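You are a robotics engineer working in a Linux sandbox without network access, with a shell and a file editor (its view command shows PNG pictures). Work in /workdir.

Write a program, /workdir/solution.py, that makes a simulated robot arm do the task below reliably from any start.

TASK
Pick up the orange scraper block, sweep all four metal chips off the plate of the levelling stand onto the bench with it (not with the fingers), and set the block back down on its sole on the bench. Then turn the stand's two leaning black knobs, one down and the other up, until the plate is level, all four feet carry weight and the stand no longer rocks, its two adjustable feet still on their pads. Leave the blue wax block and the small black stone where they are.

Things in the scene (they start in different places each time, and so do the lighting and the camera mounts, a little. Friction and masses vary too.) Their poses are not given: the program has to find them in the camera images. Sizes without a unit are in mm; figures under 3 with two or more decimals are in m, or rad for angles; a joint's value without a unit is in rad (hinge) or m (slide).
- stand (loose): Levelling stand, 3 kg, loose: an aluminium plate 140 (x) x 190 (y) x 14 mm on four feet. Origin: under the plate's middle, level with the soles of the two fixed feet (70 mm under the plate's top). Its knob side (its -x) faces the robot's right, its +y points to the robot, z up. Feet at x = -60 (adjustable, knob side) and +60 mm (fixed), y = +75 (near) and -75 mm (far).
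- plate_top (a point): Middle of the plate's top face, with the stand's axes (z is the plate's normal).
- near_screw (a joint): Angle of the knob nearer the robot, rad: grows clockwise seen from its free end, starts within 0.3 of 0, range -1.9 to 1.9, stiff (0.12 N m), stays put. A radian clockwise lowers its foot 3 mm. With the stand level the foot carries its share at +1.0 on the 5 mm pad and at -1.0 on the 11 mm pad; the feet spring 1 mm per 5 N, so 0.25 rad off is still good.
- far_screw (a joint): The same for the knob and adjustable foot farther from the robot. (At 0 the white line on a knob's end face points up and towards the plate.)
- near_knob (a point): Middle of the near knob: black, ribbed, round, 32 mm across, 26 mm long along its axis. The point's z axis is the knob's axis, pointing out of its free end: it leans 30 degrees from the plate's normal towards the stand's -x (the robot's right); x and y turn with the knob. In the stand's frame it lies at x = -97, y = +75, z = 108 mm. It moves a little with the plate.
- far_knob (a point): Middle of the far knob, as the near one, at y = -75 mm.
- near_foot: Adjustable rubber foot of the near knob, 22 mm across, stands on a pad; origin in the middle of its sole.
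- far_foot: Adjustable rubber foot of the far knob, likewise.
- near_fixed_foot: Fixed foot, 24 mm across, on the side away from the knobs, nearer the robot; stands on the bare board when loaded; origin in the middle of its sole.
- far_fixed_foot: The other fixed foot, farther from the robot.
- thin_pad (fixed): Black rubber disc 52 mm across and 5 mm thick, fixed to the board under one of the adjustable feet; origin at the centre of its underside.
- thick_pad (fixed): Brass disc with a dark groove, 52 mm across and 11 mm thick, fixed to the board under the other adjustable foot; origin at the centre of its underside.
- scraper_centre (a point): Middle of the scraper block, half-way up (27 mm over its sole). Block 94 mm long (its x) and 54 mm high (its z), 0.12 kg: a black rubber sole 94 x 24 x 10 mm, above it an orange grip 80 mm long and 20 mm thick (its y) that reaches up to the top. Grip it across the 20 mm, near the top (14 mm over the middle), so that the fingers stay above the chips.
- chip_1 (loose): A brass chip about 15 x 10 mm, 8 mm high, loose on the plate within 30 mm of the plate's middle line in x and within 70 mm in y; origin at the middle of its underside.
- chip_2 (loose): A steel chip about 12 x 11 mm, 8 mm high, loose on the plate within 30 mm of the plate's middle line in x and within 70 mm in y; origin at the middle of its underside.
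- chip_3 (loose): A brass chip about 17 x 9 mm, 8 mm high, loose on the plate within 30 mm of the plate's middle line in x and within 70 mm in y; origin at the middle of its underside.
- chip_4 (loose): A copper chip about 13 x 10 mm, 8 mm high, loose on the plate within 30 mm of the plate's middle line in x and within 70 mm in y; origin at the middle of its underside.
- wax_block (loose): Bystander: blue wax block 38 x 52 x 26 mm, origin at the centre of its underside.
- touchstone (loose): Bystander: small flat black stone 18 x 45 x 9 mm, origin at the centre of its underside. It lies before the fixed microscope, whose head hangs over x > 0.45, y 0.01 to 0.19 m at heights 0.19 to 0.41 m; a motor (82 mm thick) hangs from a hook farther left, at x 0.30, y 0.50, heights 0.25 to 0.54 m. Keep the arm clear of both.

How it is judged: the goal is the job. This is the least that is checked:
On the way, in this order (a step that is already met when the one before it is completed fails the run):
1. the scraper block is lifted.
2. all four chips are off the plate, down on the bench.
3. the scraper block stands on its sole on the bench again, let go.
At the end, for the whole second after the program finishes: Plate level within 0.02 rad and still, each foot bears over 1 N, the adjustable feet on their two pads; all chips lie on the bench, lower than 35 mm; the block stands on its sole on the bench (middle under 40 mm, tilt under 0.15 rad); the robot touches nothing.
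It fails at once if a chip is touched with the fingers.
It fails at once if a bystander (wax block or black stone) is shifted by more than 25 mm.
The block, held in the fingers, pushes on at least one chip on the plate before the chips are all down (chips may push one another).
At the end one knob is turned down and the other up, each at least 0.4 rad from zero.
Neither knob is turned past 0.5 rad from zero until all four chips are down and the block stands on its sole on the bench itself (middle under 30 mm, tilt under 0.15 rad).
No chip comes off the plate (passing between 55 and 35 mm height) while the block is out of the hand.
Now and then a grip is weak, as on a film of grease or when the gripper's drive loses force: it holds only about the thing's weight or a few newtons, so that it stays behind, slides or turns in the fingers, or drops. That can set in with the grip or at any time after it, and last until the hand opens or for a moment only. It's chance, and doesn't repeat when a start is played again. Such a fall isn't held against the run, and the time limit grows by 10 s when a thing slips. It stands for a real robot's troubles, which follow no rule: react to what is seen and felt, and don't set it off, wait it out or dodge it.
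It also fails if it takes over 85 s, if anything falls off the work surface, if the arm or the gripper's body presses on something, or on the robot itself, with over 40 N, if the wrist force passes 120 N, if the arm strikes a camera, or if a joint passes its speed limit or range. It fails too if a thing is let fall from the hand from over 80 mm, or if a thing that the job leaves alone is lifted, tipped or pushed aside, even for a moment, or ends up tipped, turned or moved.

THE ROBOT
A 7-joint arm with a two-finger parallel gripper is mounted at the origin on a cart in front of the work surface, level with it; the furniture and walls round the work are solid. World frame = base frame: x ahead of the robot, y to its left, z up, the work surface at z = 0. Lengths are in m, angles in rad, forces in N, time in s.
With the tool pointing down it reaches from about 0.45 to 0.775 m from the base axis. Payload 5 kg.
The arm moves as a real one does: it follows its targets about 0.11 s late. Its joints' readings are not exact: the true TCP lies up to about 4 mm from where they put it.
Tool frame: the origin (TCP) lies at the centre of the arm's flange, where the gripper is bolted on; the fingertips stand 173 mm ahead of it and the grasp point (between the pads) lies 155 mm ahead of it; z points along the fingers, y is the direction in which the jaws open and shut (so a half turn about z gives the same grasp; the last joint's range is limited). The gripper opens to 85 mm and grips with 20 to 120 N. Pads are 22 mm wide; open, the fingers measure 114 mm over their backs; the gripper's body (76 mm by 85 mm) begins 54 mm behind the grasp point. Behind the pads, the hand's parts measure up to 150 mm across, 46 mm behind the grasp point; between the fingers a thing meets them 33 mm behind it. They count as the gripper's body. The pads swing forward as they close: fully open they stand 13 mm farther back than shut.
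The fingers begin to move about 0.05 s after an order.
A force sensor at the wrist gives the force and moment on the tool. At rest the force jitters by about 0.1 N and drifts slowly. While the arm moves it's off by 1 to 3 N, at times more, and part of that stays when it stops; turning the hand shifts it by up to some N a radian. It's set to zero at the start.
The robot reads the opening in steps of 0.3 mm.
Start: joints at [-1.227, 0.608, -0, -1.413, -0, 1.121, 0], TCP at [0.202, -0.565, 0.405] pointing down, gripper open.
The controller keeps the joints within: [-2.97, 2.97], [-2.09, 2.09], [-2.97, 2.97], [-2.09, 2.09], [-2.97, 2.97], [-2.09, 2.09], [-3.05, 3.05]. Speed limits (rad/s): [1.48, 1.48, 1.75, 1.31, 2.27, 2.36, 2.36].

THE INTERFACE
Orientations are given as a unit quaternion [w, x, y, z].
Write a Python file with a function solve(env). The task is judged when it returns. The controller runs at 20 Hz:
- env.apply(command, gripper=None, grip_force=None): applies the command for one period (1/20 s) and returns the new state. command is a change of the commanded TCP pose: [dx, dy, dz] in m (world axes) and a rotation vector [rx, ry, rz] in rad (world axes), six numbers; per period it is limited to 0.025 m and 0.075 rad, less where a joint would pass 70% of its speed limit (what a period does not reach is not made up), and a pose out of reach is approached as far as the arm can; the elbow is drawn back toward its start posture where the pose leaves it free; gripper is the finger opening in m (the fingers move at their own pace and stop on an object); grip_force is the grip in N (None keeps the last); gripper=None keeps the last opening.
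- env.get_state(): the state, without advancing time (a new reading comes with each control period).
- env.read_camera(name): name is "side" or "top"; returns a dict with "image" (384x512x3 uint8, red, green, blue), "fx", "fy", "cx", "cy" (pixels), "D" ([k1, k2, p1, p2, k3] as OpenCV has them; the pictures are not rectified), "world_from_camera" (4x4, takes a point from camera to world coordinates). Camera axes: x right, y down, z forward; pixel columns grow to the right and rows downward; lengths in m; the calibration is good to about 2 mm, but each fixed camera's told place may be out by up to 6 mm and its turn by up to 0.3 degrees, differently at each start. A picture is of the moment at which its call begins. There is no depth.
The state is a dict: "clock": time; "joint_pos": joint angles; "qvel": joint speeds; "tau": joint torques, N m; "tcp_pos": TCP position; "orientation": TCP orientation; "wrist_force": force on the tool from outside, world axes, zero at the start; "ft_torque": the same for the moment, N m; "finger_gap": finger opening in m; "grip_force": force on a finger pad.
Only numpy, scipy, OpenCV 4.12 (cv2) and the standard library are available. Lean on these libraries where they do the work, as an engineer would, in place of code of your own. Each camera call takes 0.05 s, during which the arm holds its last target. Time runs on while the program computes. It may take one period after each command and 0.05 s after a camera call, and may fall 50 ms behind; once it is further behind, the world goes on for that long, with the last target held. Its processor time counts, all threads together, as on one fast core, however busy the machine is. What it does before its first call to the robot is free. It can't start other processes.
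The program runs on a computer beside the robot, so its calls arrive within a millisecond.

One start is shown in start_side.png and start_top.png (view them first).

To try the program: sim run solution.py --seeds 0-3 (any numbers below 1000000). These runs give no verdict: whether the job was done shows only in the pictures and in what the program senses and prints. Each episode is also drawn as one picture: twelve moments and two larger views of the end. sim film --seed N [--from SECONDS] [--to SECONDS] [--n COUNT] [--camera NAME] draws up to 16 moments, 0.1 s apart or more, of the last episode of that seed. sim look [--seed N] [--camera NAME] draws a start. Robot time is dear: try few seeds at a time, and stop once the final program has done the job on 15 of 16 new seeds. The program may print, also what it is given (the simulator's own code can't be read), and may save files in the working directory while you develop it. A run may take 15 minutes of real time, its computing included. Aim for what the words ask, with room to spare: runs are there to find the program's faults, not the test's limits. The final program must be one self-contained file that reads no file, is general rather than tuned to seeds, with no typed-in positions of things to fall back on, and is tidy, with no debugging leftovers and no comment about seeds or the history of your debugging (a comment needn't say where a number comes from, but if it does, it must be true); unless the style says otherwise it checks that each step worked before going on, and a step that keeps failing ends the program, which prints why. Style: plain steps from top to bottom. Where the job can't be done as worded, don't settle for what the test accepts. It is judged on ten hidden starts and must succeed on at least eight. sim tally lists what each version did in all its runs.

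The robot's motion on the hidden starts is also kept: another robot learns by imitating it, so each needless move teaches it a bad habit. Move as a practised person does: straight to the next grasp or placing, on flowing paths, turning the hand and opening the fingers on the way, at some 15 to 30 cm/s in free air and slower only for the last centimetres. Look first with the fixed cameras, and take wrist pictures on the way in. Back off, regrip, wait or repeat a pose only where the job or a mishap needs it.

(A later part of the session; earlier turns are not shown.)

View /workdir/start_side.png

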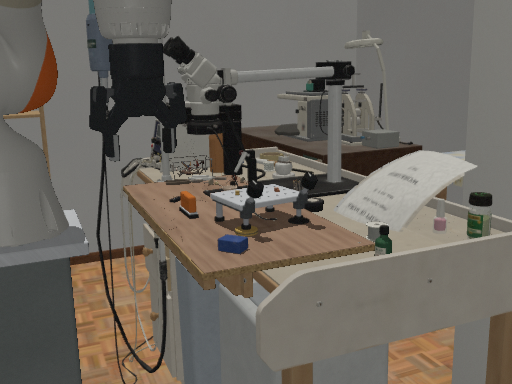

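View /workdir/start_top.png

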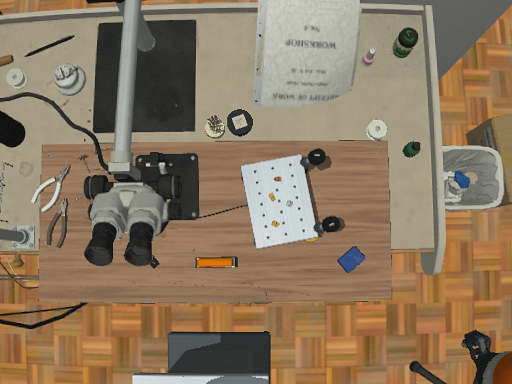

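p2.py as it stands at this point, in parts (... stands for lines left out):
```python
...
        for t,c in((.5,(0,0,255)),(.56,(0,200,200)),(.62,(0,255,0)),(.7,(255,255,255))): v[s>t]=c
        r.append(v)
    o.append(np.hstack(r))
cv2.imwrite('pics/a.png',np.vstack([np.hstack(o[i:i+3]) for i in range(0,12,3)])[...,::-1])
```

```bash
cd /workdir; cat > run.sh <<'E'
cat solution.py logtail.py > dev.py; sim run dev.py --seeds $1
E
sh run.sh 0
```

```text
seed 0: ran (24.55 s)
  peaks (forces smoothed over 0.04 s; joint_speed as a share of its limit): {'wrist_N': 19.05, 'joint_speed': 0.52}
  printed:
    block rms 0.5955684214723398
    side rms 0.2643038032328978 [0.0018472  0.00277255]
    near {'near': np.float64(-0.2843514049566635), 'far': np.float64(0.20057324401214194)} [-0.00200903  0.          0.        ] [-0.032 -0.053] [0.009 0.067]
    lean, roll [-10.   3.]
    in hand [-0.00282947 -0.00467516  0.00943709] 0.3211847590212614
    touch 0.0056640241397979615 0.004400000000000001
    down 0.0035999999999999995 0.0
    near tilt 0.0 jaw error 0.0019734999999999996 14.7
    far tilt 0.0 jaw error 0.0 19.85
    stand moved [0.00038452 0.00084308] chips 0 {'near': np.float64(-0.9414482250161269), 'far': np.float64(0.9655768274099845)}
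    log logs/1799222388_fc3a.pkl
seed 0 drawn, picture: /workdir/pics/film_13_0.png
1 run
```

View /workdir/pics/film_13_0.png

```bash
cd /workdir; cat > lg.py <<'E'
import pickle,sys,glob,numpy as np,cv2
from scipy.spatial.transform import Rotation as R
def load(k):
    return pickle.load(open(sorted(glob.glob('logs/*%s*'%k))[-1],'rb'))
def table(L,t0,t1,every=1):
    p=L['s0']['tcp_pos'].copy();r=R.from_quat(L['s0']['orientation'],scalar_first=True)
    for i,(c,g,f,s) in enumerate(L['steps']):
        p+=c[:3];r=R.from_rotvec(c[3:])*r;q=R.from_quat(s['orientation'],scalar_first=True)
        if t0<=s['clock']<=t1 and i%every==0:
            gp=s['tcp_pos']+q.apply([0,0,.155]);F=s['wrist_force'];M=q.inv().apply(s['ft_torque'])
            print('%5.2f p %6.1f %6.1f %6.1f e %5.1f %5.1f %5.1f %.3f F %5.1f %5.1f %5.1f M %5.2f %5.2f %6.3f g %4.1f %4.1f %4.1f q4 %.2f q6 %.2f q7 %.2f'%(s['clock'],*gp*1e3,*(p-s['tcp_pos'])*1e3,(r*q.inv()).magnitude(),*F,*M,(g or 0)*1e3,s['finger_gap']*1e3,s['grip_force'],*s['joint_pos'][[3,5,6]]))
def shots(L,out='pics/a.png'):
    t=[]
    for n,s,r in L['shots']:
        im=r['image'][120:320,140:420] if n=='top' else r['image'][80:280,120:400]
        im=cv2.resize(im[...,::-1],None,fx=1.7,fy=1.7,interpolation=cv2.INTER_CUBIC);cv2.putText(im,'%.2f'%s['clock'],(5,20),0,.6,(0,255,255),2);t.append(im)
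    while len(t)%4:t.append(t[0]*0)
    cv2.imwrite(out,np.vstack([np.hstack(t[i:i+4]) for i in range(0,len(t),4)]))
if __name__=='__main__':
    L=load(sys.argv[1])
    if len(sys.argv)>2: table(L,float(sys.argv[2]),float(sys.argv[3]),int(sys.argv[4]) if len(sys.argv)>4 else 1)
    else: shots(L)
E
python3 lg.py fc3a; python3 lg.py fc3a 0 24 2
```

View /workdir/pics/a.png

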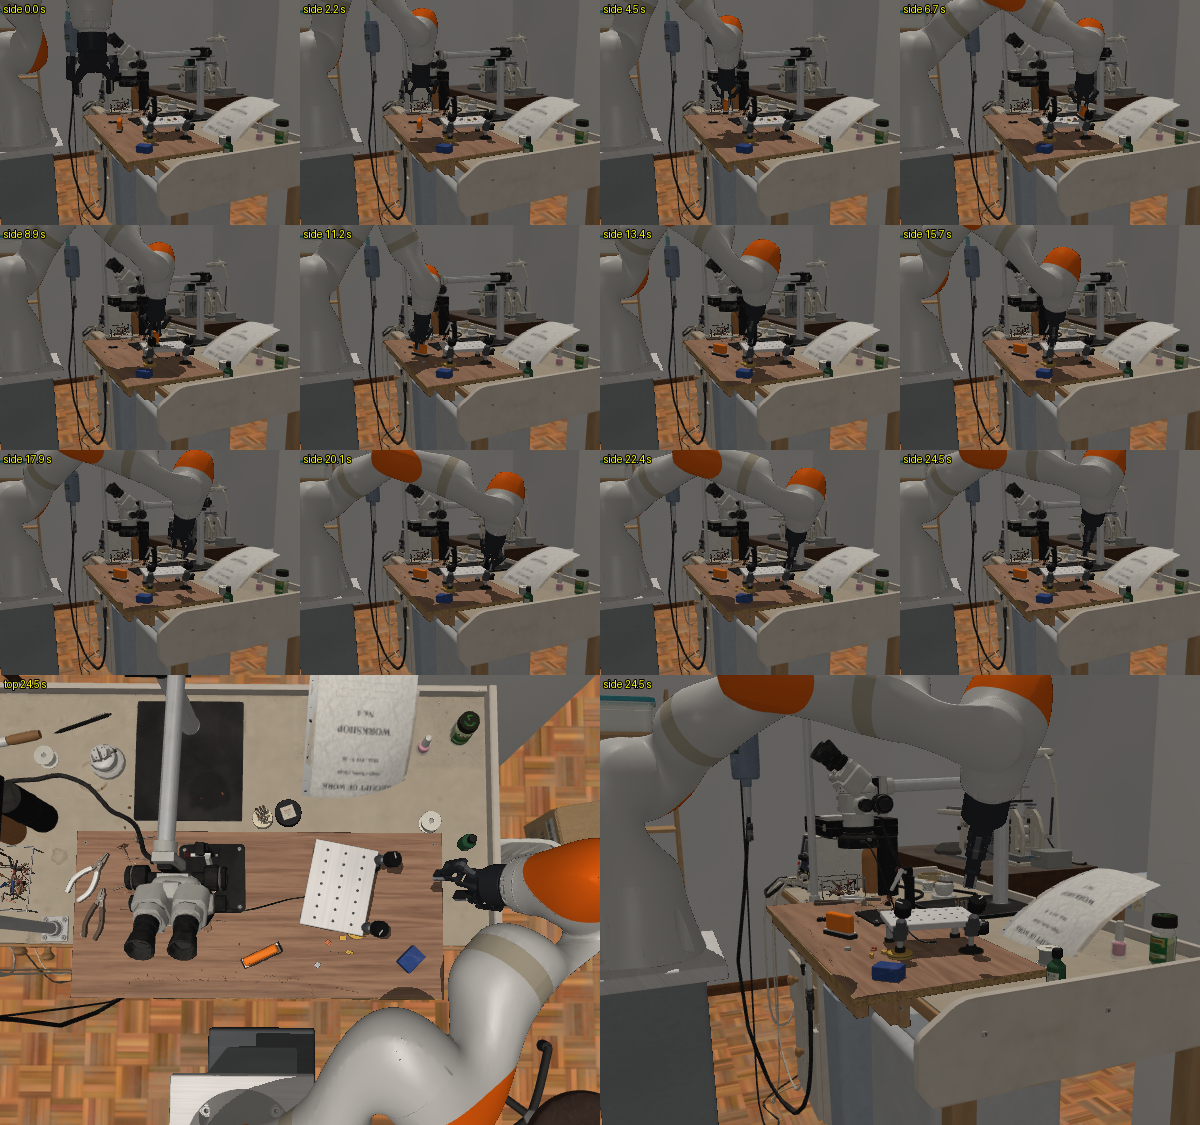

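```text
 0.15 p  202.3 -564.9  249.7 e   0.2   0.3  -0.1 0.001 F  -0.1  -0.0   0.1 M -0.01  0.02  0.005 g 85.0 85.5  0.0 q4 -1.41 q6 1.12 q7 0.00
 0.25 p  202.8 -564.0  249.5 e   2.9   3.9  -0.8 0.008 F  -0.7  -0.9   0.1 M -0.04  0.03  0.011 g 83.9 84.5  0.0 q4 -1.42 q6 1.12 q7 0.00
 0.35 p  206.2 -558.9  248.6 e   8.0  10.6  -2.1 0.023 F  -1.2  -0.4   0.9 M -0.09  0.05 -0.007 g 82.9 83.4  0.0 q4 -1.43 q6 1.12 q7 0.02
 0.45 p  214.3 -546.8  246.3 e  12.6  17.2  -3.5 0.036 F  -0.7  -1.2   0.9 M -0.09  0.07 -0.008 g 81.8 82.4  0.0 q4 -1.45 q6 1.11 q7 0.06
 0.55 p  226.4 -528.5  242.9 e  14.2  20.2  -4.1 0.042 F  -0.4  -0.1  -0.9 M -0.03  0.03 -0.005 g 80.8 81.3  0.0 q4 -1.49 q6 1.10 q7 0.13
 0.65 p  239.9 -507.6  239.0 e  14.2  21.0  -4.3 0.043 F  -0.3   0.8   0.2 M -0.01  0.02 -0.002 g 79.7 80.3  0.0 q4 -1.53 q6 1.08 q7 0.20
 0.75 p  253.4 -485.9  234.9 e  13.9  21.4  -4.4 0.043 F  -1.1  -0.8   0.7 M  0.00  0.04  0.004 g 78.7 79.2  0.0 q4 -1.57 q6 1.07 q7 0.27
 0.85 p  266.7 -463.9  230.7 e  13.6  21.7  -4.5 0.043 F   0.4  -1.0   0.2 M  0.02  0.04 -0.003 g 77.6 78.2  0.0 q4 -1.61 q6 1.06 q7 0.35
 0.95 p  279.8 -441.5  226.5 e  13.2  22.0  -4.6 0.042 F  -0.2  -0.9  -0.5 M  0.01  0.07  0.014 g 76.6 77.1  0.0 q4 -1.65 q6 1.04 q7 0.42
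 1.05 p  292.6 -418.9  222.1 e  12.8  22.4  -4.7 0.042 F   0.3  -0.1   0.3 M  0.03  0.08 -0.002 g 75.5 76.1  0.0 q4 -1.68 q6 1.03 q7 0.50
 1.15 p  305.0 -396.0  217.7 e  12.3  22.7  -4.8 0.041 F   0.9  -0.2   0.0 M  0.03  0.09 -0.001 g 74.5 75.0  0.0 q4 -1.71 q6 1.02 q7 0.57
 1.25 p  317.0 -372.8  213.2 e  11.7  23.0  -4.9 0.040 F   0.2  -0.2   0.1 M  0.02  0.12 -0.002 g 73.4 74.0  0.0 q4 -1.74 q6 1.00 q7 0.64
 1.35 p  328.5 -349.3  208.7 e  11.1  23.4  -5.0 0.039 F   0.1   0.4  -1.0 M  0.04  0.13  0.014 g 72.4 72.9  0.0 q4 -1.78 q6 0.99 q7 0.72
 1.45 p  339.4 -325.6  204.0 e  10.4  23.8  -5.1 0.037 F   0.4  -1.2   0.0 M  0.02  0.13 -0.004 g 71.3 71.9  0.0 q4 -1.80 q6 0.97 q7 0.79
 1.55 p  349.8 -301.5  199.2 e   9.6  24.2  -5.2 0.036 F   0.5   0.3   0.3 M  0.06  0.14 -0.006 g 70.3 70.8  0.0 q4 -1.83 q6 0.95 q7 0.86
 1.65 p  359.4 -277.1  194.3 e   8.7  24.6  -5.3 0.034 F   0.9   0.4   0.8 M  0.05  0.13  0.001 g 69.2 69.8  0.0 q4 -1.86 q6 0.93 q7 0.94
 1.75 p  368.2 -252.4  189.4 e   7.7  25.0  -5.5 0.031 F   0.7   0.3  -0.3 M  0.07  0.14 -0.004 g 68.2 68.8  0.0 q4 -1.89 q6 0.91 q7 1.01
 1.85 p  376.0 -227.3  184.3 e   6.5  25.4  -5.6 0.029 F   1.5  -0.5  -0.3 M  0.07  0.16 -0.005 g 67.1 67.7  0.0 q4 -1.91 q6 0.88 q7 1.07
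 1.95 p  382.7 -202.0  178.9 e   5.8  25.5  -6.6 0.027 F   1.8  -0.3  -0.0 M  0.07  0.15  0.007 g 66.1 66.7  0.0 q4 -1.94 q6 0.86 q7 1.14
 2.05 p  388.8 -176.7  172.4 e   5.5  25.1  -8.5 0.026 F   1.7  -0.2   0.7 M  0.06  0.16  0.001 g 65.0 65.6  0.0 q4 -1.97 q6 0.83 q7 1.21
 2.15 p  394.7 -152.0  164.0 e   5.2  24.4 -10.8 0.025 F   0.2   0.4   0.2 M  0.08  0.16  0.001 g 63.9 64.6  0.0 q4 -1.99 q6 0.80 q7 1.27
 2.25 p  400.3 -128.1  153.3 e   4.8  23.2 -13.6 0.023 F   1.1  -0.2   1.4 M  0.08  0.16  0.006 g 62.9 63.5  0.0 q4 -2.01 q6 0.76 q7 1.33
 2.35 p  405.5 -105.5  139.9 e   4.2  21.2 -16.9 0.020 F   0.9   0.0   0.6 M  0.09  0.16 -0.003 g 61.8 62.5  0.0 q4 -2.02 q6 0.71 q7 1.38
 2.45 p  410.0  -85.0  123.3 e   3.4  18.3 -20.2 0.016 F   0.8   0.9   0.5 M  0.08  0.14 -0.002 g 60.8 61.4  0.0 q4 -2.04 q6 0.66 q7 1.43
 2.55 p  413.6  -67.7  103.8 e   2.3  13.8 -21.5 0.011 F   0.9   0.5   0.3 M  0.08  0.13  0.008 g 59.7 60.4  0.0 q4 -2.05 q6 0.60 q7 1.47
 2.65 p  416.1  -55.0   83.6 e   1.2   8.7 -19.5 0.006 F   1.4   0.5  -0.3 M  0.09  0.15  0.006 g 58.7 59.3  0.0 q4 -2.05 q6 0.55 q7 1.49
 2.75 p  417.2  -47.1   65.8 e   0.5   4.7 -14.5 0.003 F   1.2   1.0  -1.6 M  0.10  0.16  0.003 g 57.6 58.3  0.0 q4 -2.05 q6 0.50 q7 1.49
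 2.85 p  417.6  -42.9   52.8 e   0.2   2.1  -8.6 0.001 F   0.9  -0.5  -0.8 M  0.10  0.18 -0.013 g 56.6 57.2  0.0 q4 -2.05 q6 0.47 q7 1.50
 2.95 p  417.8  -41.1   45.4 e   0.1   0.8  -3.6 0.000 F   1.0  -0.1  -0.5 M  0.09  0.19 -0.011 g 55.5 56.2  0.0 q4 -2.05 q6 0.45 q7 1.50
 3.05 p  417.9  -40.5   42.4 e   0.1   0.1  -0.8 0.000 F   1.0  -0.4  -0.3 M  0.11  0.18 -0.008 g 55.0 55.1  0.0 q4 -2.05 q6 0.45 q7 1.50
 3.15 p  417.9  -40.4   41.7 e   0.0   0.0  -0.1 0.000 F   1.1  -0.5  -0.3 M  0.10  0.20 -0.015 g  0.0 55.1  0.0 q4 -2.05 q6 0.45 q7 1.50
 3.25 p  418.0  -40.3   41.6 e   0.0  -0.0  -0.0 0.000 F   1.0  -0.5   0.1 M  0.10  0.20 -0.004 g  0.0 41.9  0.0 q4 -2.05 q6 0.45 q7 1.50
 3.35 p  418.0  -40.3   41.6 e   0.0   0.0   0.0 0.000 F   1.0  -0.5   0.3 M  0.10  0.20 -0.009 g  0.0 26.9  0.0 q4 -2.05 q6 0.45 q7 1.50
 3.45 p  418.7  -40.6   41.8 e  -0.4   0.2  -0.3 0.002 F   3.7  -3.1  13.5 M  1.00  0.03  0.024 g  0.0 19.2 58.2 q4 -2.05 q6 0.44 q7 1.50
 3.55 p  418.7  -40.6   41.8 e  -0.4   0.2  -0.3 0.002 F   3.6  -2.9  13.9 M  0.94 -0.03  0.025 g  0.0 19.2 58.1 q4 -2.05 q6 0.44 q7 1.50
 3.65 p  418.7  -40.6   41.8 e  -0.4   0.2  -0.3 0.002 F   3.4  -2.8  14.1 M  0.92 -0.01  0.024 g  0.0 19.2 58.1 q4 -2.05 q6 0.44 q7 1.50
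 3.80 p  418.7  -40.6   41.9 e  -0.4   0.1   0.2 0.002 F   3.8  -2.6  11.8 M  0.98 -0.02  0.015 g  0.0 19.2 58.0 q4 -2.05 q6 0.44 q7 1.50
 3.90 p  418.0  -40.6   42.8 e  -0.1  -1.0   5.2 0.000 F   0.5  -0.3  -2.8 M  0.09  0.22 -0.010 g  0.0 19.2 58.3 q4 -2.05 q6 0.45 q7 1.50
 4.00 p  417.8  -41.8   49.1 e   0.4  -3.1  14.2 0.001 F   0.1   0.6  -3.3 M  0.09  0.21 -0.017 g  0.0 19.5 44.0 q4 -2.05 q6 0.46 q7 1.50
 4.10 p  418.3  -45.2   64.0 e   1.7  -6.3  22.3 0.003 F   0.6  -0.2  -2.5 M  0.08  0.22  0.006 g  0.0 19.9 10.7 q4 -2.05 q6 0.50 q7 1.50
 4.20 p  420.5  -51.8   85.5 e   4.1  -9.6  24.6 0.006 F   0.8  -0.3  -0.6 M  0.06  0.20 -0.006 g  0.0 18.8 63.4 q4 -2.04 q6 0.56 q7 1.50
 4.35 p  427.5  -65.3  115.8 e   5.4  -9.3  14.9 0.008 F   0.5  -0.4  -1.3 M  0.07  0.21 -0.005 g  0.0 18.8 63.5 q4 -2.01 q6 0.65 q7 1.49
 4.45 p  433.4  -75.0  130.0 e  10.5 -15.1  15.3 0.014 F   0.1   1.3  -1.5 M  0.01  0.19 -0.010 g  0.0 18.8 63.5 q4 -1.98 q6 0.69 q7 1.48
 4.55 p  444.3  -89.7  143.6 e  13.0 -16.9   9.8 0.017 F   1.0   0.8  -0.4 M  0.05  0.20 -0.013 g  0.0 18.8 63.5 q4 -1.93 q6 0.75 q7 1.46
 4.65 p  457.2 -105.9  152.0 e  14.3 -17.2   4.1 0.019 F   1.1  -0.3  -0.0 M  0.08  0.22 -0.006 g  0.0 18.8 63.5 q4 -1.88 q6 0.79 q7 1.43
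 4.75 p  471.2 -122.3  155.2 e  14.8 -16.8  -0.2 0.019 F   0.2  -1.2   0.5 M  0.07  0.24  0.007 g  0.0 18.8 63.5 q4 -1.82 q6 0.83 q7 1.40
 4.85 p  485.5 -138.3  154.8 e  15.0 -16.0  -1.7 0.018 F   0.8  -1.1  -1.2 M  0.08  0.23  0.001 g  0.0 18.8 63.5 q4 -1.76 q6 0.85 q7 1.38
 4.95 p  500.0 -153.5  153.1 e  15.2 -14.9  -1.8 0.017 F   1.0  -0.4  -1.0 M  0.08  0.25 -0.003 g  0.0 18.8 63.5 q4 -1.70 q6 0.88 q7 1.35
 5.05 p  514.7 -167.6  151.4 e  15.4 -13.7  -1.7 0.015 F   0.5  -0.8  -1.3 M  0.07  0.26 -0.003 g  0.0 18.8 63.5 q4 -1.64 q6 0.91 q7 1.33
 5.15 p  529.5 -180.5  149.8 e  15.6 -12.3  -1.5 0.013 F  -0.9  -0.9  -1.9 M  0.09  0.25 -0.002 g  0.0 18.8 63.5 q4 -1.58 q6 0.93 q7 1.31
 5.25 p  544.5 -192.1  148.4 e  15.8 -10.6  -1.3 0.011 F   0.4  -2.0  -0.7 M  0.04  0.27  0.009 g  0.0 18.8 63.6 q4 -1.52 q6 0.96 q7 1.30
 5.35 p  559.8 -202.0  147.1 e  16.1  -8.6  -1.0 0.008 F   0.7  -0.6  -0.3 M  0.07  0.27  0.000 g  0.0 18.8 63.6 q4 -1.45 q6 0.99 q7 1.29
 5.45 p  575.4 -209.9  146.2 e  16.6  -6.1  -0.7 0.004 F   0.1  -0.7  -0.8 M  0.06  0.25 -0.006 g  0.0 18.8 63.6 q4 -1.39 q6 1.02 q7 1.29
 5.55 p  591.4 -215.5  145.5 e  16.8  -3.8  -0.9 0.001 F   0.5  -0.3   0.1 M  0.06  0.24  0.005 g  0.0 18.8 63.6 q4 -1.32 q6 1.05 q7 1.29
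 5.65 p  607.3 -219.1  144.4 e  15.2  -3.0  -2.5 0.000 F   0.5  -0.3  -0.1 M  0.10  0.23  0.003 g  0.0 18.8 63.6 q4 -1.26 q6 1.08 q7 1.30
 5.75 p  621.5 -221.9  141.7 e  12.3  -2.4  -4.9 0.000 F   1.4  -0.7  -0.2 M  0.10  0.23 -0.002 g  0.0 18.8 63.6 q4 -1.20 q6 1.10 q7 1.31
 5.85 p  632.6 -224.1  136.5 e   8.0  -1.6  -7.7 0.000 F   1.7  -0.6  -0.6 M  0.12  0.24  0.016 g  0.0 18.8 63.6 q4 -1.15 q6 1.11 q7 1.31
 5.95 p  639.5 -225.5  129.2 e   3.0  -0.6  -7.2 0.000 F   2.4  -0.5  -0.9 M  0.13  0.23  0.013 g  0.0 18.8 63.6 q4 -1.13 q6 1.12 q7 1.31
 6.05 p  641.8 -225.9  122.8 e   0.7  -0.2  -3.2 0.000 F   0.9  -0.3  -1.7 M  0.07  0.23 -0.005 g  0.0 18.8 63.6 q4 -1.12 q6 1.11 q7 1.31
 6.15 p  642.3 -226.0  120.0 e   0.2  -0.1  -0.6 0.000 F   0.8  -0.2  -1.4 M  0.07  0.21 -0.008 g  0.0 18.8 63.6 q4 -1.11 q6 1.11 q7 1.31
 6.25 p  642.4 -226.0  119.4 e   0.2  -0.1  -0.1 0.000 F   0.6  -0.2  -1.0 M  0.06  0.23  0.003 g  0.0 18.8 63.6 q4 -1.11 q6 1.11 q7 1.31
 6.35 p  642.6 -226.1  119.3 e   0.3  -0.1  -0.2 0.000 F   0.7  -0.1  -0.8 M  0.06  0.23  0.001 g  0.0 18.8 63.6 q4 -1.11 q6 1.11 q7 1.31
 6.45 p  643.0 -226.3  119.0 e   0.5  -0.2  -0.3 0.000 F   0.6  -0.1  -0.9 M  0.05  0.24 -0.009 g  0.0 18.8 63.6 q4 -1.11 q6 1.11 q7 1.31
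 6.55 p  643.4 -226.4  118.6 e   0.5  -0.2  -0.3 0.000 F   0.5  -0.4  -0.9 M  0.06  0.24  0.001 g  0.0 18.8 63.6 q4 -1.11 q6 1.11 q7 1.31
 6.65 p  643.9 -226.6  118.2 e   0.5  -0.2  -0.3 0.000 F   0.6  -0.2  -1.0 M  0.05  0.23  0.010 g  0.0 18.8 63.6 q4 -1.11 q6 1.11 q7 1.32
 6.75 p  644.3 -226.8  117.9 e   0.4  -0.1  -0.2 0.000 F   0.7   0.0  -0.8 M  0.05  0.23 -0.005 g  0.0 18.8 63.6 q4 -1.11 q6 1.11 q7 1.32
 6.85 p  644.7 -226.9  117.6 e   0.3  -0.1  -0.1 0.000 F   0.7  -0.1  -0.9 M  0.05  0.23  0.004 g  0.0 18.8 63.6 q4 -1.10 q6 1.11 q7 1.32
 6.95 p  644.9 -227.0  117.5 e   0.1  -0.1  -0.0 0.000 F   0.4   0.0  -0.8 M  0.06  0.23 -0.005 g  0.0 18.8 63.6 q4 -1.10 q6 1.11 q7 1.32
 7.05 p  644.9 -227.0  117.4 e   0.1  -0.0   0.0 0.000 F   0.5  -0.2  -0.9 M  0.05  0.24  0.002 g  0.0 18.8 63.6 q4 -1.10 q6 1.11 q7 1.32
 7.20 p  645.0 -227.0  117.1 e   0.0   0.0  -0.9 0.000 F   0.5   0.1  -0.8 M  0.06  0.23 -0.006 g  0.0 18.8 63.6 q4 -1.10 q6 1.11 q7 1.32
 7.30 p  645.0 -227.0  116.2 e   0.0   0.0  -1.2 0.000 F   0.7  -0.2  -1.1 M  0.06  0.25 -0.003 g  0.0 18.8 63.6 q4 -1.10 q6 1.11 q7 1.32
 7.40 p  645.0 -227.1  115.1 e  -0.0   0.1  -1.3 0.000 F   1.4  -1.8   2.7 M  0.30  0.59 -0.040 g  0.0 18.8 64.2 q4 -1.10 q6 1.11 q7 1.32
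 7.50 p  645.1 -227.2  114.9 e   0.0   0.2   2.5 0.001 F   1.5  -2.0   1.9 M  0.32  0.59 -0.034 g  0.0 18.8 64.4 q4 -1.10 q6 1.11 q7 1.32
 7.60 p  645.0 -227.0  116.9 e  -0.2   0.0   1.2 0.000 F   0.8  -0.1  -0.7 M  0.06  0.23 -0.002 g  0.0 18.8 63.7 q4 -1.10 q6 1.11 q7 1.32
 7.70 p  644.6 -227.0  117.9 e  -2.1   0.4   0.3 0.000 F   1.2  -0.2  -1.0 M  0.09  0.23 -0.019 g  0.0 18.8 63.7 q4 -1.10 q6 1.11 q7 1.32
 7.80 p  641.9 -226.4  118.0 e  -5.8   1.1   0.3 0.000 F   1.7  -0.1  -1.0 M  0.11  0.23 -0.004 g  0.0 18.8 63.7 q4 -1.12 q6 1.11 q7 1.31
 7.90 p  635.7 -225.1  118.2 e  -9.4   1.8   0.3 0.000 F   1.5   0.2  -0.7 M  0.11  0.24  0.009 g  0.0 18.8 63.7 q4 -1.14 q6 1.09 q7 1.31
 8.00 p  626.5 -223.4  118.4 e -11.0   2.2   0.3 0.000 F   0.6  -0.4  -0.9 M  0.09  0.23 -0.044 g  0.0 18.8 63.7 q4 -1.19 q6 1.07 q7 1.31
 8.10 p  615.9 -221.3  118.6 e -11.4   2.3   0.3 0.000 F   1.0  -0.1  -0.7 M  0.07  0.22  0.002 g  0.0 18.8 63.7 q4 -1.23 q6 1.05 q7 1.30
 8.20 p  605.1 -219.1  118.9 e -11.5   2.3   0.3 0.000 F   0.4   0.0  -0.8 M  0.09  0.23 -0.004 g  0.0 18.8 63.7 q4 -1.27 q6 1.03 q7 1.29
 8.30 p  594.1 -217.0  119.1 e -11.5   2.3   0.3 0.000 F   1.2  -0.5  -1.0 M  0.08  0.24 -0.013 g  0.0 18.8 63.7 q4 -1.32 q6 1.01 q7 1.29
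 8.40 p  583.1 -214.8  119.3 e -11.6   2.3   0.3 0.000 F   0.8  -0.5  -0.5 M  0.09  0.23 -0.005 g  0.0 18.8 63.7 q4 -1.36 q6 0.99 q7 1.28
 8.50 p  572.0 -212.6  119.5 e -11.6   2.3   0.3 0.000 F   0.9  -0.0  -1.1 M  0.11  0.22 -0.014 g  0.0 18.8 63.7 q4 -1.40 q6 0.97 q7 1.27
 8.60 p  560.9 -210.4  119.8 e -11.7   2.4   0.3 0.000 F   1.1  -0.8  -1.4 M  0.10  0.25  0.010 g  0.0 18.8 63.7 q4 -1.44 q6 0.95 q7 1.27
 8.70 p  549.8 -208.2  120.0 e -11.7   2.3   0.3 0.000 F   0.8  -0.7  -0.8 M  0.10  0.23 -0.011 g  0.0 18.8 63.7 q4 -1.48 q6 0.93 q7 1.26
 8.80 p  538.7 -206.0  120.2 e -11.7   2.4   0.3 0.000 F   1.4  -0.1  -1.4 M  0.13  0.24 -0.012 g  0.0 18.8 63.7 q4 -1.52 q6 0.91 q7 1.25
 8.90 p  527.5 -203.8  120.5 e -11.7   2.4   0.3 0.000 F   0.9  -0.8  -1.3 M  0.11  0.25 -0.003 g  0.0 18.8 63.7 q4 -1.56 q6 0.90 q7 1.24
 9.00 p  516.3 -201.5  120.7 e -11.7   2.3   0.3 0.000 F   0.7  -0.8  -0.6 M  0.10  0.23 -0.005 g  0.0 18.8 63.7 q4 -1.60 q6 0.88 q7 1.23
 9.10 p  505.2 -199.4  120.9 e -10.9   2.2   0.2 0.000 F   0.3  -0.3  -1.2 M  0.09  0.22 -0.018 g  0.0 18.8 63.7 q4 -1.64 q6 0.86 q7 1.23
 9.20 p  495.1 -197.4  121.1 e  -9.0   1.8   0.2 0.000 F   0.5  -0.7  -1.3 M  0.06  0.23 -0.009 g  0.0 18.8 63.7 q4 -1.67 q6 0.85 q7 1.22
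 9.30 p  486.9 -195.7  121.3 e  -6.4   1.3   0.2 0.000 F   0.1  -0.4  -1.3 M  0.02  0.22  0.006 g  0.0 18.8 63.9 q4 -1.70 q6 0.84 q7 1.21
 9.40 p  481.2 -194.6  121.4 e  -3.7   0.8   0.1 0.000 F  -0.2  -0.3  -0.8 M  0.03  0.24 -0.002 g  0.0 18.8 64.3 q4 -1.71 q6 0.83 q7 1.21
 9.50 p  478.0 -194.0  121.5 e  -1.5   0.3   0.1 0.000 F   0.2  -0.1  -1.1 M  0.03  0.23  0.007 g  0.0 18.8 64.3 q4 -1.72 q6 0.82 q7 1.20
 9.70 p  476.4 -193.6  121.5 e  -0.1   0.4   0.1 0.002 F   0.6  -0.6  -0.9 M  0.07  0.25 -0.007 g  0.0 18.8 64.3 q4 -1.73 q6 0.82 q7 1.20
 9.80 p  476.0 -192.7  121.6 e  -1.1   4.0   0.3 0.017 F   1.0  -1.2  -0.9 M  0.10  0.30 -0.000 g  0.0 18.8 64.3 q4 -1.73 q6 0.82 q7 1.20
 9.90 p  474.1 -187.8  121.8 e  -3.1  11.0   0.5 0.045 F   0.6  -1.5  -1.3 M  0.11  0.33 -0.004 g  0.0 18.8 64.3 q4 -1.74 q6 0.82 q7 1.19
10.00 p  469.7 -176.1  122.2 e  -5.1  17.7   0.2 0.073 F   1.0  -0.8  -1.4 M  0.09  0.32  0.005 g  0.0 18.8 64.3 q4 -1.76 q6 0.81 q7 1.17
10.10 p  463.3 -158.6  122.2 e  -6.0  20.6  -0.7 0.085 F   1.3  -0.8  -0.7 M  0.07  0.26 -0.006 g  0.0 18.8 64.3 q4 -1.80 q6 0.80 q7 1.13
10.20 p  455.9 -138.8  121.3 e  -6.2  21.3  -2.1 0.087 F   0.1   0.5  -1.2 M  0.04  0.25  0.004 g  0.0 18.8 64.3 q4 -1.83 q6 0.78 q7 1.10
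10.30 p  448.3 -118.6  118.9 e  -6.3  21.5  -4.2 0.087 F   0.4  -0.6   0.1 M  0.02  0.24 -0.007 g  0.0 18.8 64.3 q4 -1.87 q6 0.76 q7 1.06
10.40 p  440.7  -98.5  114.4 e  -6.3  21.3  -7.3 0.086 F  -0.3   0.5   0.2 M  0.04  0.23  0.001 g  0.0 18.8 64.3 q4 -1.90 q6 0.74 q7 1.03
10.50 p  433.3  -78.8  106.6 e  -5.8  19.7 -11.8 0.079 F   0.2   0.0   1.1 M  0.01  0.18 -0.008 g  0.0 18.8 64.3 q4 -1.93 q6 0.71 q7 1.00
10.60 p  426.7  -61.3   94.4 e  -4.4  14.5 -16.2 0.058 F   0.1   0.8   0.2 M  0.02  0.13 -0.010 g  0.0 18.8 64.3 q4 -1.96 q6 0.68 q7 0.97
10.70 p  421.9  -49.0   78.8 e  -2.3   7.3 -16.1 0.029 F   0.3   1.1  -0.1 M  0.01  0.14 -0.013 g  0.0 18.8 64.3 q4 -1.98 q6 0.64 q7 0.96
10.80 p  419.5  -43.0   64.1 e  -0.8   2.5 -11.5 0.010 F  -1.1   0.2  -1.8 M  0.03  0.18 -0.005 g  0.0 18.8 64.3 q4 -1.98 q6 0.60 q7 0.95
10.90 p  418.7  -41.0   53.9 e  -0.1   0.5  -6.0 0.003 F   0.2   0.2  -2.2 M  0.02  0.21 -0.004 g  0.0 18.8 64.3 q4 -1.99 q6 0.58 q7 0.94
11.00 p  418.4  -40.6   48.8 e   0.0   0.1  -1.9 0.001 F   0.0   0.1  -2.0 M -0.00  0.23 -0.003 g  0.0 18.8 64.3 q4 -1.98 q6 0.57 q7 0.94
11.10 p  418.5  -40.5   47.0 e   0.0   0.0  -1.6 0.000 F  -0.2  -0.3  -1.0 M  0.01  0.23 -0.004 g  0.0 18.8 64.3 q4 -1.98 q6 0.56 q7 0.94
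11.20 p  418.4  -40.2   45.6 e   0.1  -0.3  -1.0 0.001 F  -6.2   9.3  28.1 M -0.43 -2.04  0.091 g 55.0 18.8 68.1 q4 -1.98 q6 0.56 q7 0.93
< truncated lines 110-119 >
....9 0.041 F  -0.1   0.5   2.0 M -0.02  0.13  0.003 g 56.5 56.2  0.0 q4 -1.94 q6 0.77 q7 0.78
12.30 p  432.4  -95.4  150.1 e   0.8 -25.2  14.2 0.051 F  -0.6   1.2   0.8 M -0.05  0.17 -0.014 g 56.7 56.5  0.0 q4 -1.91 q6 0.82 q7 0.70
12.40 p  436.1 -116.4  163.5 e   0.7 -27.6   9.3 0.058 F  -1.3   1.2   0.6 M -0.10  0.17 -0.005 g 57.0 56.9  0.0 q4 -1.88 q6 0.86 q7 0.60
12.50 p  439.9 -139.0  172.6 e   0.6 -28.8   4.9 0.062 F  -0.7   1.4   1.0 M -0.13  0.19 -0.015 g 57.2 57.2  0.0 q4 -1.85 q6 0.90 q7 0.49
12.60 p  443.5 -162.2  177.8 e   0.6 -29.0   1.3 0.064 F  -0.1   1.1   1.6 M -0.19  0.22  0.002 g 57.4 57.2  0.0 q4 -1.81 q6 0.93 q7 0.38
12.70 p  447.0 -185.3  180.1 e   0.7 -28.5  -1.3 0.064 F  -0.8  -1.0   0.9 M -0.24  0.18 -0.007 g 57.7 57.6  0.0 q4 -1.76 q6 0.96 q7 0.27
12.80 p  450.4 -207.9  180.2 e   1.0 -27.5  -3.0 0.063 F  -1.3   0.3   0.9 M -0.29  0.22 -0.017 g 57.9 57.9  0.0 q4 -1.71 q6 1.00 q7 0.17
12.90 p  453.7 -229.6  179.0 e   1.4 -26.3  -4.5 0.062 F  -1.0  -0.1   0.3 M -0.33  0.22 -0.008 g 58.2 57.9  0.0 q4 -1.66 q6 1.03 q7 0.08
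13.00 p  457.2 -250.1  176.4 e   1.8 -24.8  -6.5 0.060 F  -0.6  -1.0   1.2 M -0.35  0.22 -0.013 g 58.4 58.3  0.0 q4 -1.60 q6 1.07 q7 -0.01
13.10 p  460.8 -269.2  171.9 e   2.4 -22.8  -9.5 0.060 F  -0.6   0.3   0.9 M -0.42  0.22  0.001 g 58.7 58.6  0.0 q4 -1.54 q6 1.11 q7 -0.08
13.20 p  464.6 -286.2  164.4 e   3.0 -18.3 -14.3 0.056 F  -1.2  -1.0   2.2 M -0.47  0.20 -0.021 g 58.9 58.6  0.0 q4 -1.48 q6 1.14 q7 -0.15
13.30 p  468.7 -298.5  152.0 e   3.2  -8.0 -18.5 0.040 F  -0.1  -2.5   0.8 M -0.55  0.23 -0.011 g 59.1 59.0  0.0 q4 -1.43 q6 1.16 q7 -0.22
13.40 p  472.0 -302.3  136.2 e   2.2   1.0 -14.3 0.017 F  -0.6  -1.6  -0.6 M -0.59  0.22 -0.013 g 59.4 59.3  0.0 q4 -1.41 q6 1.16 q7 -0.26
13.50 p  474.0 -300.1  124.1 e   1.2   2.7  -7.9 0.005 F  -0.9   0.0  -0.7 M -0.54  0.20 -0.020 g 59.6 59.7  0.0 q4 -1.41 q6 1.14 q7 -0.28
13.60 p  474.9 -297.4  117.3 e   0.4   1.4  -3.1 0.001 F  -0.9   0.2  -0.6 M -0.54  0.17 -0.007 g 59.9 59.7  0.0 q4 -1.41 q6 1.13 q7 -0.28
13.70 p  475.3 -296.2  114.7 e   0.1   0.3  -0.7 0.000 F  -0.9  -0.0   0.2 M -0.52  0.17 -0.007 g 60.0 60.0  0.0 q4 -1.41 q6 1.13 q7 -0.29
13.90 p  475.5 -295.8  114.1 e  -0.0  -0.0  -0.0 0.000 F  -1.0  -0.1   0.7 M -0.52  0.16 -0.016 g 58.5 60.0  0.0 q4 -1.41 q6 1.13 q7 -0.29
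14.00 p  475.4 -295.9  114.0 e   0.0   0.0   0.0 0.000 F  -0.9   0.0   0.7 M -0.50  0.17 -0.006 g 55.5 56.9  0.0 q4 -1.41 q6 1.13 q7 -0.29
14.10 p  475.5 -295.9  114.0 e  -0.0  -0.0   0.0 0.000 F  -1.1   0.0   0.9 M -0.52  0.15 -0.017 g 52.5 54.1  0.0 q4 -1.41 q6 1.13 q7 -0.30
14.20 p  475.5 -295.9  114.0 e   0.0  -0.0  -0.0 0.000 F  -0.9   0.0   0.6 M -0.52  0.17 -0.006 g 49.5 51.0  0.0 q4 -1.41 q6 1.13 q7 -0.30
14.30 p  475.4 -295.9  114.0 e   0.0  -0.0   0.0 0.000 F  -0.9   0.0   0.7 M -0.52  0.16 -0.006 g 46.5 48.2  0.0 q4 -1.41 q6 1.13 q7 -0.30
14.40 p  475.4 -295.9  114.0 e   0.0  -0.0   0.0 0.000 F  -0.9  -0.1   0.6 M -0.53  0.16 -0.012 g 43.5 45.0  0.0 q4 -1.41 q6 1.13 q7 -0.30
14.50 p  475.5 -295.9  114.0 e  -0.0  -0.0  -0.0 0.000 F  -1.0   0.1   0.7 M -0.52  0.16  0.002 g 40.5 41.9  0.0 q4 -1.41 q6 1.13 q7 -0.30
14.60 p  475.4 -295.9  114.0 e   0.0   0.0   0.0 0.000 F  -0.9   0.1   0.8 M -0.53  0.17 -0.023 g 37.5 39.1  0.0 q4 -1.41 q6 1.13 q7 -0.31
14.70 p  475.3 -296.1  114.0 e   0.1   0.1   0.0 0.000 F  -3.7  -3.0   0.2 M -1.27 -0.02 -0.010 g 34.5 35.9  1.8 q4 -1.41 q6 1.13 q7 -0.31
14.80 p  475.2 -296.4  113.9 e   0.0  -0.3  -0.0 0.001 F  -4.9  -4.5   0.1 M -1.67 -0.06 -0.004 g 33.6 34.6  2.7 q4 -1.41 q6 1.13 q7 -0.31
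14.90 p  474.8 -297.1  113.8 e  -0.1  -0.6  -0.1 0.001 F  -4.9  -4.4  -0.7 M -1.65 -0.01 -0.010 g 31.8 32.8  2.6 q4 -1.41 q6 1.13 q7 -0.31
15.00 p  474.6 -297.8  113.7 e   0.1  -0.2   0.0 0.001 F  -3.0  -2.3  -1.9 M -1.27  0.13  0.017 g 30.0 31.4 20.0 q4 -1.41 q6 1.13 q7 -0.32
15.10 p  474.5 -297.9  113.7 e   0.1   0.0   0.1 0.000 F  -2.4  -1.3  -1.5 M -1.10  0.11  0.044 g  0.0 30.7 39.6 q4 -1.41 q6 1.13 q7 -0.32
15.20 p  474.5 -298.0  113.7 e   0.1   0.1   0.1 0.000 F  -2.6  -1.5  -1.6 M -1.07  0.12  0.065 g  0.0 30.7 39.6 q4 -1.41 q6 1.13 q7 -0.32
15.30 p  474.5 -298.0  113.7 e   0.1   0.1   0.1 0.000 F  -2.3  -1.4  -1.6 M -1.07  0.12  0.045 g  0.0 30.7 39.6 q4 -1.41 q6 1.13 q7 -0.32
15.40 p  474.5 -298.0  113.6 e   0.1   0.1   0.1 0.010 F  -2.5  -1.4  -1.6 M -1.09  0.12  0.079 g  0.0 30.7 39.6 q4 -1.41 q6 1.13 q7 -0.32
15.50 p  474.5 -298.0  113.7 e   0.1   0.1   0.1 0.043 F  -2.7  -1.9  -1.3 M -1.15  0.05  0.092 g  0.0 30.7 39.6 q4 -1.41 q6 1.13 q7 -0.34
15.60 p  474.5 -298.0  113.6 e   0.1   0.1   0.1 0.079 F  -2.4  -1.9  -1.9 M -1.14  0.02  0.088 g  0.0 30.7 39.6 q4 -1.41 q6 1.13 q7 -0.38
15.70 p  474.5 -297.9  113.6 e   0.1   0.1   0.1 0.096 F  -2.7  -1.1  -2.6 M -1.13 -0.05  0.110 g  0.0 30.7 39.7 q4 -1.41 q6 1.13 q7 -0.45
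15.80 p  474.5 -297.9  113.6 e   0.1   0.0   0.2 0.099 F  -2.7  -0.4  -3.7 M -1.09 -0.16  0.107 g  0.0 30.7 39.8 q4 -1.41 q6 1.13 q7 -0.53
15.90 p  474.5 -297.9  113.5 e   0.2   0.0   0.2 0.100 F  -2.6  -0.3  -4.8 M -1.07 -0.31  0.102 g  0.0 30.7 39.8 q4 -1.41 q6 1.13 q7 -0.62
16.00 p  474.4 -297.8  113.5 e   0.2  -0.0   0.2 0.100 F  -3.2  -0.1  -5.0 M -1.03 -0.44  0.111 g  0.0 30.7 39.9 q4 -1.41 q6 1.13 q7 -0.70
16.10 p  474.4 -297.8  113.5 e   0.2  -0.0   0.3 0.098 F  -2.9   0.1  -6.3 M -0.99 -0.60  0.121 g  0.0 30.7 40.0 q4 -1.41 q6 1.12 q7 -0.79
16.20 p  474.4 -297.8  113.5 e   0.2  -0.1   0.3 0.076 F  -3.6   0.1  -7.6 M -0.95 -0.72  0.095 g  0.0 30.7 40.0 q4 -1.41 q6 1.12 q7 -0.87
16.30 p  474.4 -297.8  113.4 e   0.2  -0.0   0.4 0.038 F  -3.4   0.2  -8.1 M -0.91 -0.81  0.086 g  0.0 30.7 40.1 q4 -1.41 q6 1.12 q7 -0.93
16.40 p  474.4 -297.7  113.4 e   0.2  -0.1   0.4 0.010 F  -3.6   1.0  -8.5 M -0.80 -0.78  0.092 g  0.0 30.7 40.2 q4 -1.41 q6 1.12 q7 -0.96
16.50 p  474.3 -297.7  113.4 e   0.2  -0.1   0.4 0.002 F  -3.5   1.0  -8.4 M -0.82 -0.87  0.086 g  0.0 30.7 40.2 q4 -1.41 q6 1.12 q7 -0.97
16.60 p  474.3 -297.7  113.4 e   0.2  -0.1   0.4 0.001 F  -3.6   0.9  -8.1 M -0.84 -0.88  0.098 g 60.0 30.7 40.2 q4 -1.41 q6 1.12 q7 -0.98
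16.70 p  474.6 -297.8  113.7 e   0.0  -0.0   0.0 0.000 F  -1.6  -0.7   0.2 M -0.52 -0.24 -0.007 g 60.0 44.0  0.0 q4 -1.41 q6 1.12 q7 -0.98
16.80 p  474.7 -297.9  113.8 e   0.0  -0.0   0.0 0.000 F  -1.6  -0.7   0.4 M -0.51 -0.25 -0.022 g 60.0 58.6  0.0 q4 -1.41 q6 1.12 q7 -0.98
16.90 p  474.7 -297.9  113.8 e  -0.0  -0.0   0.0 0.000 F  -1.5  -0.5   0.1 M -0.52 -0.23 -0.020 g 60.0 60.0  0.0 q4 -1.41 q6 1.13 q7 -0.99
17.00 p  474.6 -298.0  114.0 e  -0.2  -1.1   1.9 0.000 F  -1.5  -0.5  -0.4 M -0.53 -0.23 -0.013 g 60.0 60.0  0.0 q4 -1.41 q6 1.13 q7 -0.99
17.10 p  474.3 -299.5  116.8 e  -0.3  -4.9   8.4 0.001 F  -1.2   0.3  -1.1 M -0.52 -0.24 -0.004 g 60.0 60.0  0.0 q4 -1.41 q6 1.13 q7 -0.99
17.20 p  474.3 -304.9  126.0 e   2.2  -9.7  15.7 0.001 F  -2.0  -0.2  -1.5 M -0.51 -0.29 -0.012 g 60.0 60.0  0.0 q4 -1.39 q6 1.16 q7 -1.00
17.30 p  477.6 -314.6  141.1 e   8.0 -11.1  16.4 0.003 F  -3.9  -0.3   0.3 M -0.50 -0.32 -0.029 g 60.0 60.0  0.0 q4 -1.36 q6 1.20 q7 -0.99
17.40 p  486.1 -325.2  155.9 e  12.7  -9.0  11.5 0.004 F  -3.1  -1.2   1.0 M -0.52 -0.30 -0.028 g 60.0 60.0  0.0 q4 -1.30 q6 1.25 q7 -0.99
17.50 p  498.7 -333.8  166.2 e  15.1  -6.8   6.8 0.005 F  -2.2  -0.8   1.0 M -0.53 -0.26 -0.013 g 60.0 60.0  0.0 q4 -1.24 q6 1.29 q7 -0.97
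17.60 p  513.4 -340.2  172.2 e  16.2  -5.1   3.5 0.005 F  -1.9  -0.7  -0.1 M -0.51 -0.26 -0.010 g 60.0 60.0  0.0 q4 -1.17 q6 1.33 q7 -0.96
17.70 p  529.1 -345.1  175.3 e  16.5  -3.9   1.3 0.005 F  -2.6  -1.0   0.6 M -0.51 -0.26 -0.018 g 60.0 60.0  0.0 q4 -1.10 q6 1.36 q7 -0.95
17.80 p  544.9 -348.8  176.3 e  16.5  -2.8  -0.6 0.005 F  -1.4  -1.1   1.1 M -0.52 -0.24 -0.020 g 60.0 60.0  0.0 q4 -1.03 q6 1.39 q7 -0.94
17.90 p  560.8 -351.4  175.5 e  16.7  -1.3  -3.1 0.005 F  -1.7  -0.4   0.5 M -0.53 -0.26 -0.021 g 60.0 60.0  0.0 q4 -0.97 q6 1.42 q7 -0.93
18.00 p  577.0 -352.6  172.0 e  17.3   1.1  -7.4 0.005 F  -2.4  -0.7   0.9 M -0.51 -0.25 -0.029 g 60.0 60.0  0.0 q4 -0.90 q6 1.44 q7 -0.91
18.10 p  593.5 -351.2  164.1 e  16.0   5.4 -14.3 0.004 F  -1.9  -2.1   1.6 M -0.53 -0.24 -0.028 g 60.0 60.0  0.0 q4 -0.84 q6 1.46 q7 -0.90
18.20 p  607.9 -345.7  150.1 e   9.7   7.8 -16.3 0.002 F  -0.7  -2.2  -0.4 M -0.55 -0.20 -0.017 g 60.0 60.0  0.0 q4 -0.79 q6 1.45 q7 -0.90
18.30 p  616.2 -338.3  135.0 e   4.3   6.6 -12.7 0.001 F   0.0  -0.7  -0.5 M -0.54 -0.21 -0.020 g 60.0 60.0  0.0 q4 -0.79 q6 1.43 q7 -0.89
18.40 p  619.9 -332.2  123.4 e   1.6   4.0  -7.4 0.001 F  -1.0  -0.0  -0.8 M -0.51 -0.24 -0.036 g 60.0 60.0  0.0 q4 -0.79 q6 1.41 q7 -0.89
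18.50 p  621.3 -328.7  117.0 e   0.5   1.7  -3.0 0.000 F  -1.7  -0.6  -0.6 M -0.52 -0.27 -0.024 g 60.0 60.0  0.0 q4 -0.80 q6 1.40 q7 -0.90
18.60 p  621.7 -327.3  114.4 e   0.1   0.3  -0.6 0.000 F  -1.9  -0.4  -0.1 M -0.51 -0.26 -0.013 g 60.0 60.0  0.0 q4 -0.80 q6 1.39 q7 -0.90
18.80 p  621.8 -327.0  113.8 e   0.0  -0.0  -0.0 0.000 F  -1.8  -0.7  -0.1 M -0.51 -0.27 -0.020 g 58.5 60.0  0.0 q4 -0.80 q6 1.39 q7 -0.90
18.90 p  621.8 -327.0  113.8 e   0.0   0.0   0.0 0.000 F  -1.7  -0.8  -0.0 M -0.51 -0.27 -0.019 g 55.5 56.9  0.0 q4 -0.80 q6 1.39 q7 -0.90
19.00 p  621.8 -327.0  113.8 e   0.0   0.0   0.0 0.000 F  -1.8  -1.0   0.1 M -0.51 -0.26 -0.035 g 52.5 54.1  0.0 q4 -0.80 q6 1.39 q7 -0.90
19.10 p  621.8 -327.0  113.8 e   0.0   0.0   0.0 0.000 F  -1.6  -0.8   0.1 M -0.51 -0.26 -0.012 g 49.5 51.0  0.0 q4 -0.80 q6 1.39 q7 -0.90
19.20 p  621.8 -327.0  113.8 e   0.0  -0.0  -0.0 0.000 F  -1.6  -0.9   0.1 M -0.53 -0.26 -0.012 g 46.5 48.2  0.0 q4 -0.80 q6 1.39 q7 -0.90
19.30 p  621.8 -327.0  113.7 e   0.0  -0.0   0.0 0.000 F  -1.8  -0.8   0.2 M -0.50 -0.27 -0.023 g 43.5 45.0  0.0 q4 -0.80 q6 1.39 q7 -0.90
19.40 p  621.8 -327.0  113.8 e   0.0   0.0   0.0 0.000 F  -1.8  -1.0   0.1 M -0.50 -0.27 -0.031 g 40.5 41.9  0.0 q4 -0.80 q6 1.39 q7 -0.90
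19.50 p  621.8 -327.0  113.8 e   0.0  -0.0   0.0 0.000 F  -1.7  -0.8   0.1 M -0.51 -0.26 -0.019 g 37.5 39.1  0.0 q4 -0.80 q6 1.39 q7 -0.90
19.60 p  621.8 -327.0  113.8 e   0.0   0.0   0.0 0.000 F  -1.6  -0.8   0.2 M -0.51 -0.26 -0.031 g 34.5 35.9  0.0 q4 -0.80 q6 1.39 q7 -0.91
19.70 p  621.8 -327.0  113.8 e   0.0  -0.0   0.0 0.000 F  -1.5  -0.8  -0.1 M -0.52 -0.27 -0.017 g 31.5 33.2  0.0 q4 -0.80 q6 1.39 q7 -0.91
19.80 p  621.8 -327.2  113.8 e   0.0   0.1  -0.1 0.000 F  -1.4  -2.4   1.4 M -0.69 -0.24 -0.018 g 28.5 31.1 29.5 q4 -0.80 q6 1.39 q7 -0.91
19.90 p  621.8 -327.2  113.8 e   0.0   0.1  -0.1 0.000 F  -1.6  -2.7   1.3 M -0.71 -0.25 -0.021 g 27.0 31.1 29.5 q4 -0.80 q6 1.39 q7 -0.91
20.00 p  621.8 -327.2  113.8 e   0.0   0.1  -0.1 0.000 F  -1.4  -2.7   1.4 M -0.73 -0.23 -0.016 g 28.2 31.1 29.5 q4 -0.80 q6 1.39 q7 -0.91
20.10 p  621.9 -327.2  113.8 e   0.0   0.1  -0.1 0.000 F  -1.5  -2.8   1.5 M -0.70 -0.26 -0.013 g 29.4 31.1 29.5 q4 -0.80 q6 1.39 q7 -0.91
20.20 p  621.8 -327.2  113.8 e   0.0   0.1  -0.1 0.000 F  -1.4  -3.1   1.7 M -0.71 -0.26 -0.033 g  0.0 30.7 37.2 q4 -0.80 q6 1.39 q7 -0.91
20.30 p  621.8 -327.2  113.8 e   0.0   0.1  -0.1 0.000 F  -1.5  -3.1   1.9 M -0.72 -0.27 -0.021 g  0.0 30.7 39.3 q4 -0.80 q6 1.39 q7 -0.91
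20.40 p  621.9 -327.2  113.9 e   0.0   0.1  -0.1 0.000 F  -1.5  -3.0   1.7 M -0.71 -0.23 -0.025 g  0.0 30.7 39.3 q4 -0.80 q6 1.39 q7 -0.91
20.50 p  621.9 -327.2  113.8 e  -0.0   0.1  -0.1 0.002 F  -1.0  -2.8   1.6 M -0.69 -0.18 -0.040 g  0.0 30.7 39.3 q4 -0.80 q6 1.39 q7 -0.91
20.60 p  621.9 -327.2  113.9 e   0.0   0.1  -0.1 0.025 F  -1.1  -3.2   1.7 M -0.74 -0.25 -0.145 g  0.0 30.7 39.3 q4 -0.80 q6 1.39 q7 -0.91
20.70 p  621.9 -327.2  113.9 e   0.0   0.1  -0.1 0.065 F  -1.0  -3.3   1.6 M -0.80 -0.19 -0.164 g  0.0 30.7 39.3 q4 -0.80 q6 1.39 q7 -0.88
20.80 p  621.9 -327.3  113.9 e   0.0   0.2  -0.1 0.094 F  -1.3  -4.3   2.6 M -0.87 -0.11 -0.182 g  0.0 30.7 39.4 q4 -0.80 q6 1.40 q7 -0.81
20.90 p  621.9 -327.3  113.9 e   0.0   0.2  -0.2 0.103 F  -1.0  -4.6   2.5 M -0.96 -0.01 -0.180 g  0.0 30.7 39.4 q4 -0.80 q6 1.40 q7 -0.73
21.00 p  621.9 -327.4  113.9 e   0.0   0.3  -0.2 0.104 F  -1.5  -5.3   3.9 M -1.03  0.06 -0.191 g  0.0 30.7 39.6 q4 -0.80 q6 1.40 q7 -0.64
21.10 p  621.9 -327.4  114.0 e   0.0   0.3  -0.2 0.105 F  -0.8  -5.5   4.7 M -1.11  0.15 -0.185 g  0.0 30.7 39.6 q4 -0.80 q6 1.40 q7 -0.54
21.20 p  621.9 -327.5  114.0 e   0.0   0.3  -0.3 0.105 F  -1.5  -6.3   5.7 M -1.16  0.18 -0.202 g  0.0 30.7 39.7 q4 -0.80 q6 1.40 q7 -0.45
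21.30 p  621.9 -327.5  114.0 e   0.0   0.4  -0.3 0.102 F  -2.5  -6.0   5.6 M -1.23  0.19 -0.196 g  0.0 30.7 39.8 q4 -0.80 q6 1.40 q7 -0.35
21.40 p  621.8 -327.6  114.0 e   0.1   0.4  -0.3 0.079 F  -2.6  -6.5   6.3 M -1.30  0.18 -0.184 g  0.0 30.7 39.9 q4 -0.80 q6 1.41 q7 -0.26
21.50 p  621.8 -327.6  114.0 e   0.1   0.5  -0.3 0.040 F  -3.3  -7.3   6.7 M -1.39  0.17 -0.176 g  0.0 30.7 39.9 q4 -0.80 q6 1.41 q7 -0.20
21.60 p  621.8 -327.6  114.1 e   0.1   0.5  -0.4 0.010 F  -3.1  -7.2   7.1 M -1.34  0.20 -0.168 g  0.0 30.7 39.9 q4 -0.80 q6 1.41 q7 -0.17
21.70 p  621.8 -327.7  114.1 e   0.1   0.5  -0.4 0.002 F  -3.8  -8.0   7.3 M -1.46  0.20 -0.169 g  0.0 30.7 40.0 q4 -0.80 q6 1.41 q7 -0.16
21.80 p  621.8 -327.7  114.1 e   0.1   0.5  -0.4 0.001 F  -3.4  -7.8   7.3 M -1.46  0.23 -0.165 g 60.0 30.7 40.0 q4 -0.80 q6 1.41 q7 -0.15
21.90 p  621.8 -327.1  113.8 e   0.0   0.0  -0.0 0.000 F  -1.0   0.1   0.8 M -0.51  0.18  0.005 g 60.0 44.0  0.0 q4 -0.80 q6 1.41 q7 -0.15
22.00 p  621.8 -327.0  113.8 e   0.0   0.0   0.0 0.000 F  -1.0  -0.1   1.0 M -0.50  0.18 -0.008 g 60.0 58.6  0.0 q4 -0.80 q6 1.41 q7 -0.15
22.10 p  621.8 -327.0  113.8 e  -0.0  -0.0   0.0 0.000 F  -1.0  -0.0   0.9 M -0.49  0.19 -0.016 g 60.0 60.0  0.0 q4 -0.80 q6 1.40 q7 -0.15
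22.20 p  621.8 -327.1  114.0 e  -0.2  -1.1   1.8 0.000 F  -0.8   0.3   0.1 M -0.51  0.19 -0.008 g 60.0 60.0  0.0 q4 -0.80 q6 1.41 q7 -0.15
22.30 p  621.4 -328.5  116.5 e  -1.3  -4.8   7.9 0.001 F  -0.4   1.2  -0.9 M -0.50  0.19 -0.007 g 60.0 60.0  0.0 q4 -0.80 q6 1.41 q7 -0.15
22.40 p  619.8 -333.8  125.1 e  -4.1 -10.5  14.8 0.001 F  -0.6   1.7  -0.9 M -0.47  0.20 -0.022 g 60.0 60.0  0.0 q4 -0.79 q6 1.43 q7 -0.14
22.50 p  615.4 -344.6  139.6 e  -8.5 -15.4  17.6 0.001 F  -0.3   1.0   0.7 M -0.45  0.21 -0.020 g 60.0 60.0  0.0 q4 -0.76 q6 1.47 q7 -0.14
22.60 p  607.0 -359.6  156.1 e -12.1 -17.4  15.5 0.000 F  -1.3   0.7   1.8 M -0.48  0.21 -0.003 g 60.0 60.0  0.0 q4 -0.74 q6 1.51 q7 -0.15
22.70 p  595.3 -376.2  170.3 e -13.7 -16.8  11.6 0.000 F  -0.7   0.2   2.0 M -0.49  0.20 -0.011 g 60.0 60.0  0.0 q4 -0.72 q6 1.54 q7 -0.16
22.80 p  582.5 -392.0  180.8 e -12.6 -14.0   7.6 0.000 F  -1.4  -0.4   1.1 M -0.51  0.19 -0.011 g 60.0 60.0  0.0 q4 -0.70 q6 1.57 q7 -0.18
22.90 p  571.0 -405.0  187.6 e  -9.5  -9.9   4.4 0.000 F  -1.7  -0.4   1.4 M -0.54  0.17 -0.003 g 60.0 60.0  0.0 q4 -0.69 q6 1.60 q7 -0.19
23.00 p  562.4 -413.9  191.6 e  -5.7  -5.7   2.2 0.000 F  -2.4  -0.9   1.1 M -0.56  0.17 -0.019 g 60.0 60.0  0.0 q4 -0.69 q6 1.61 q7 -0.20
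23.10 p  557.5 -419.0  193.5 e  -2.3  -2.3   0.8 0.000 F  -1.8  -0.2   1.0 M -0.54  0.19 -0.001 g 60.0 60.0  0.0 q4 -0.68 q6 1.62 q7 -0.21
```

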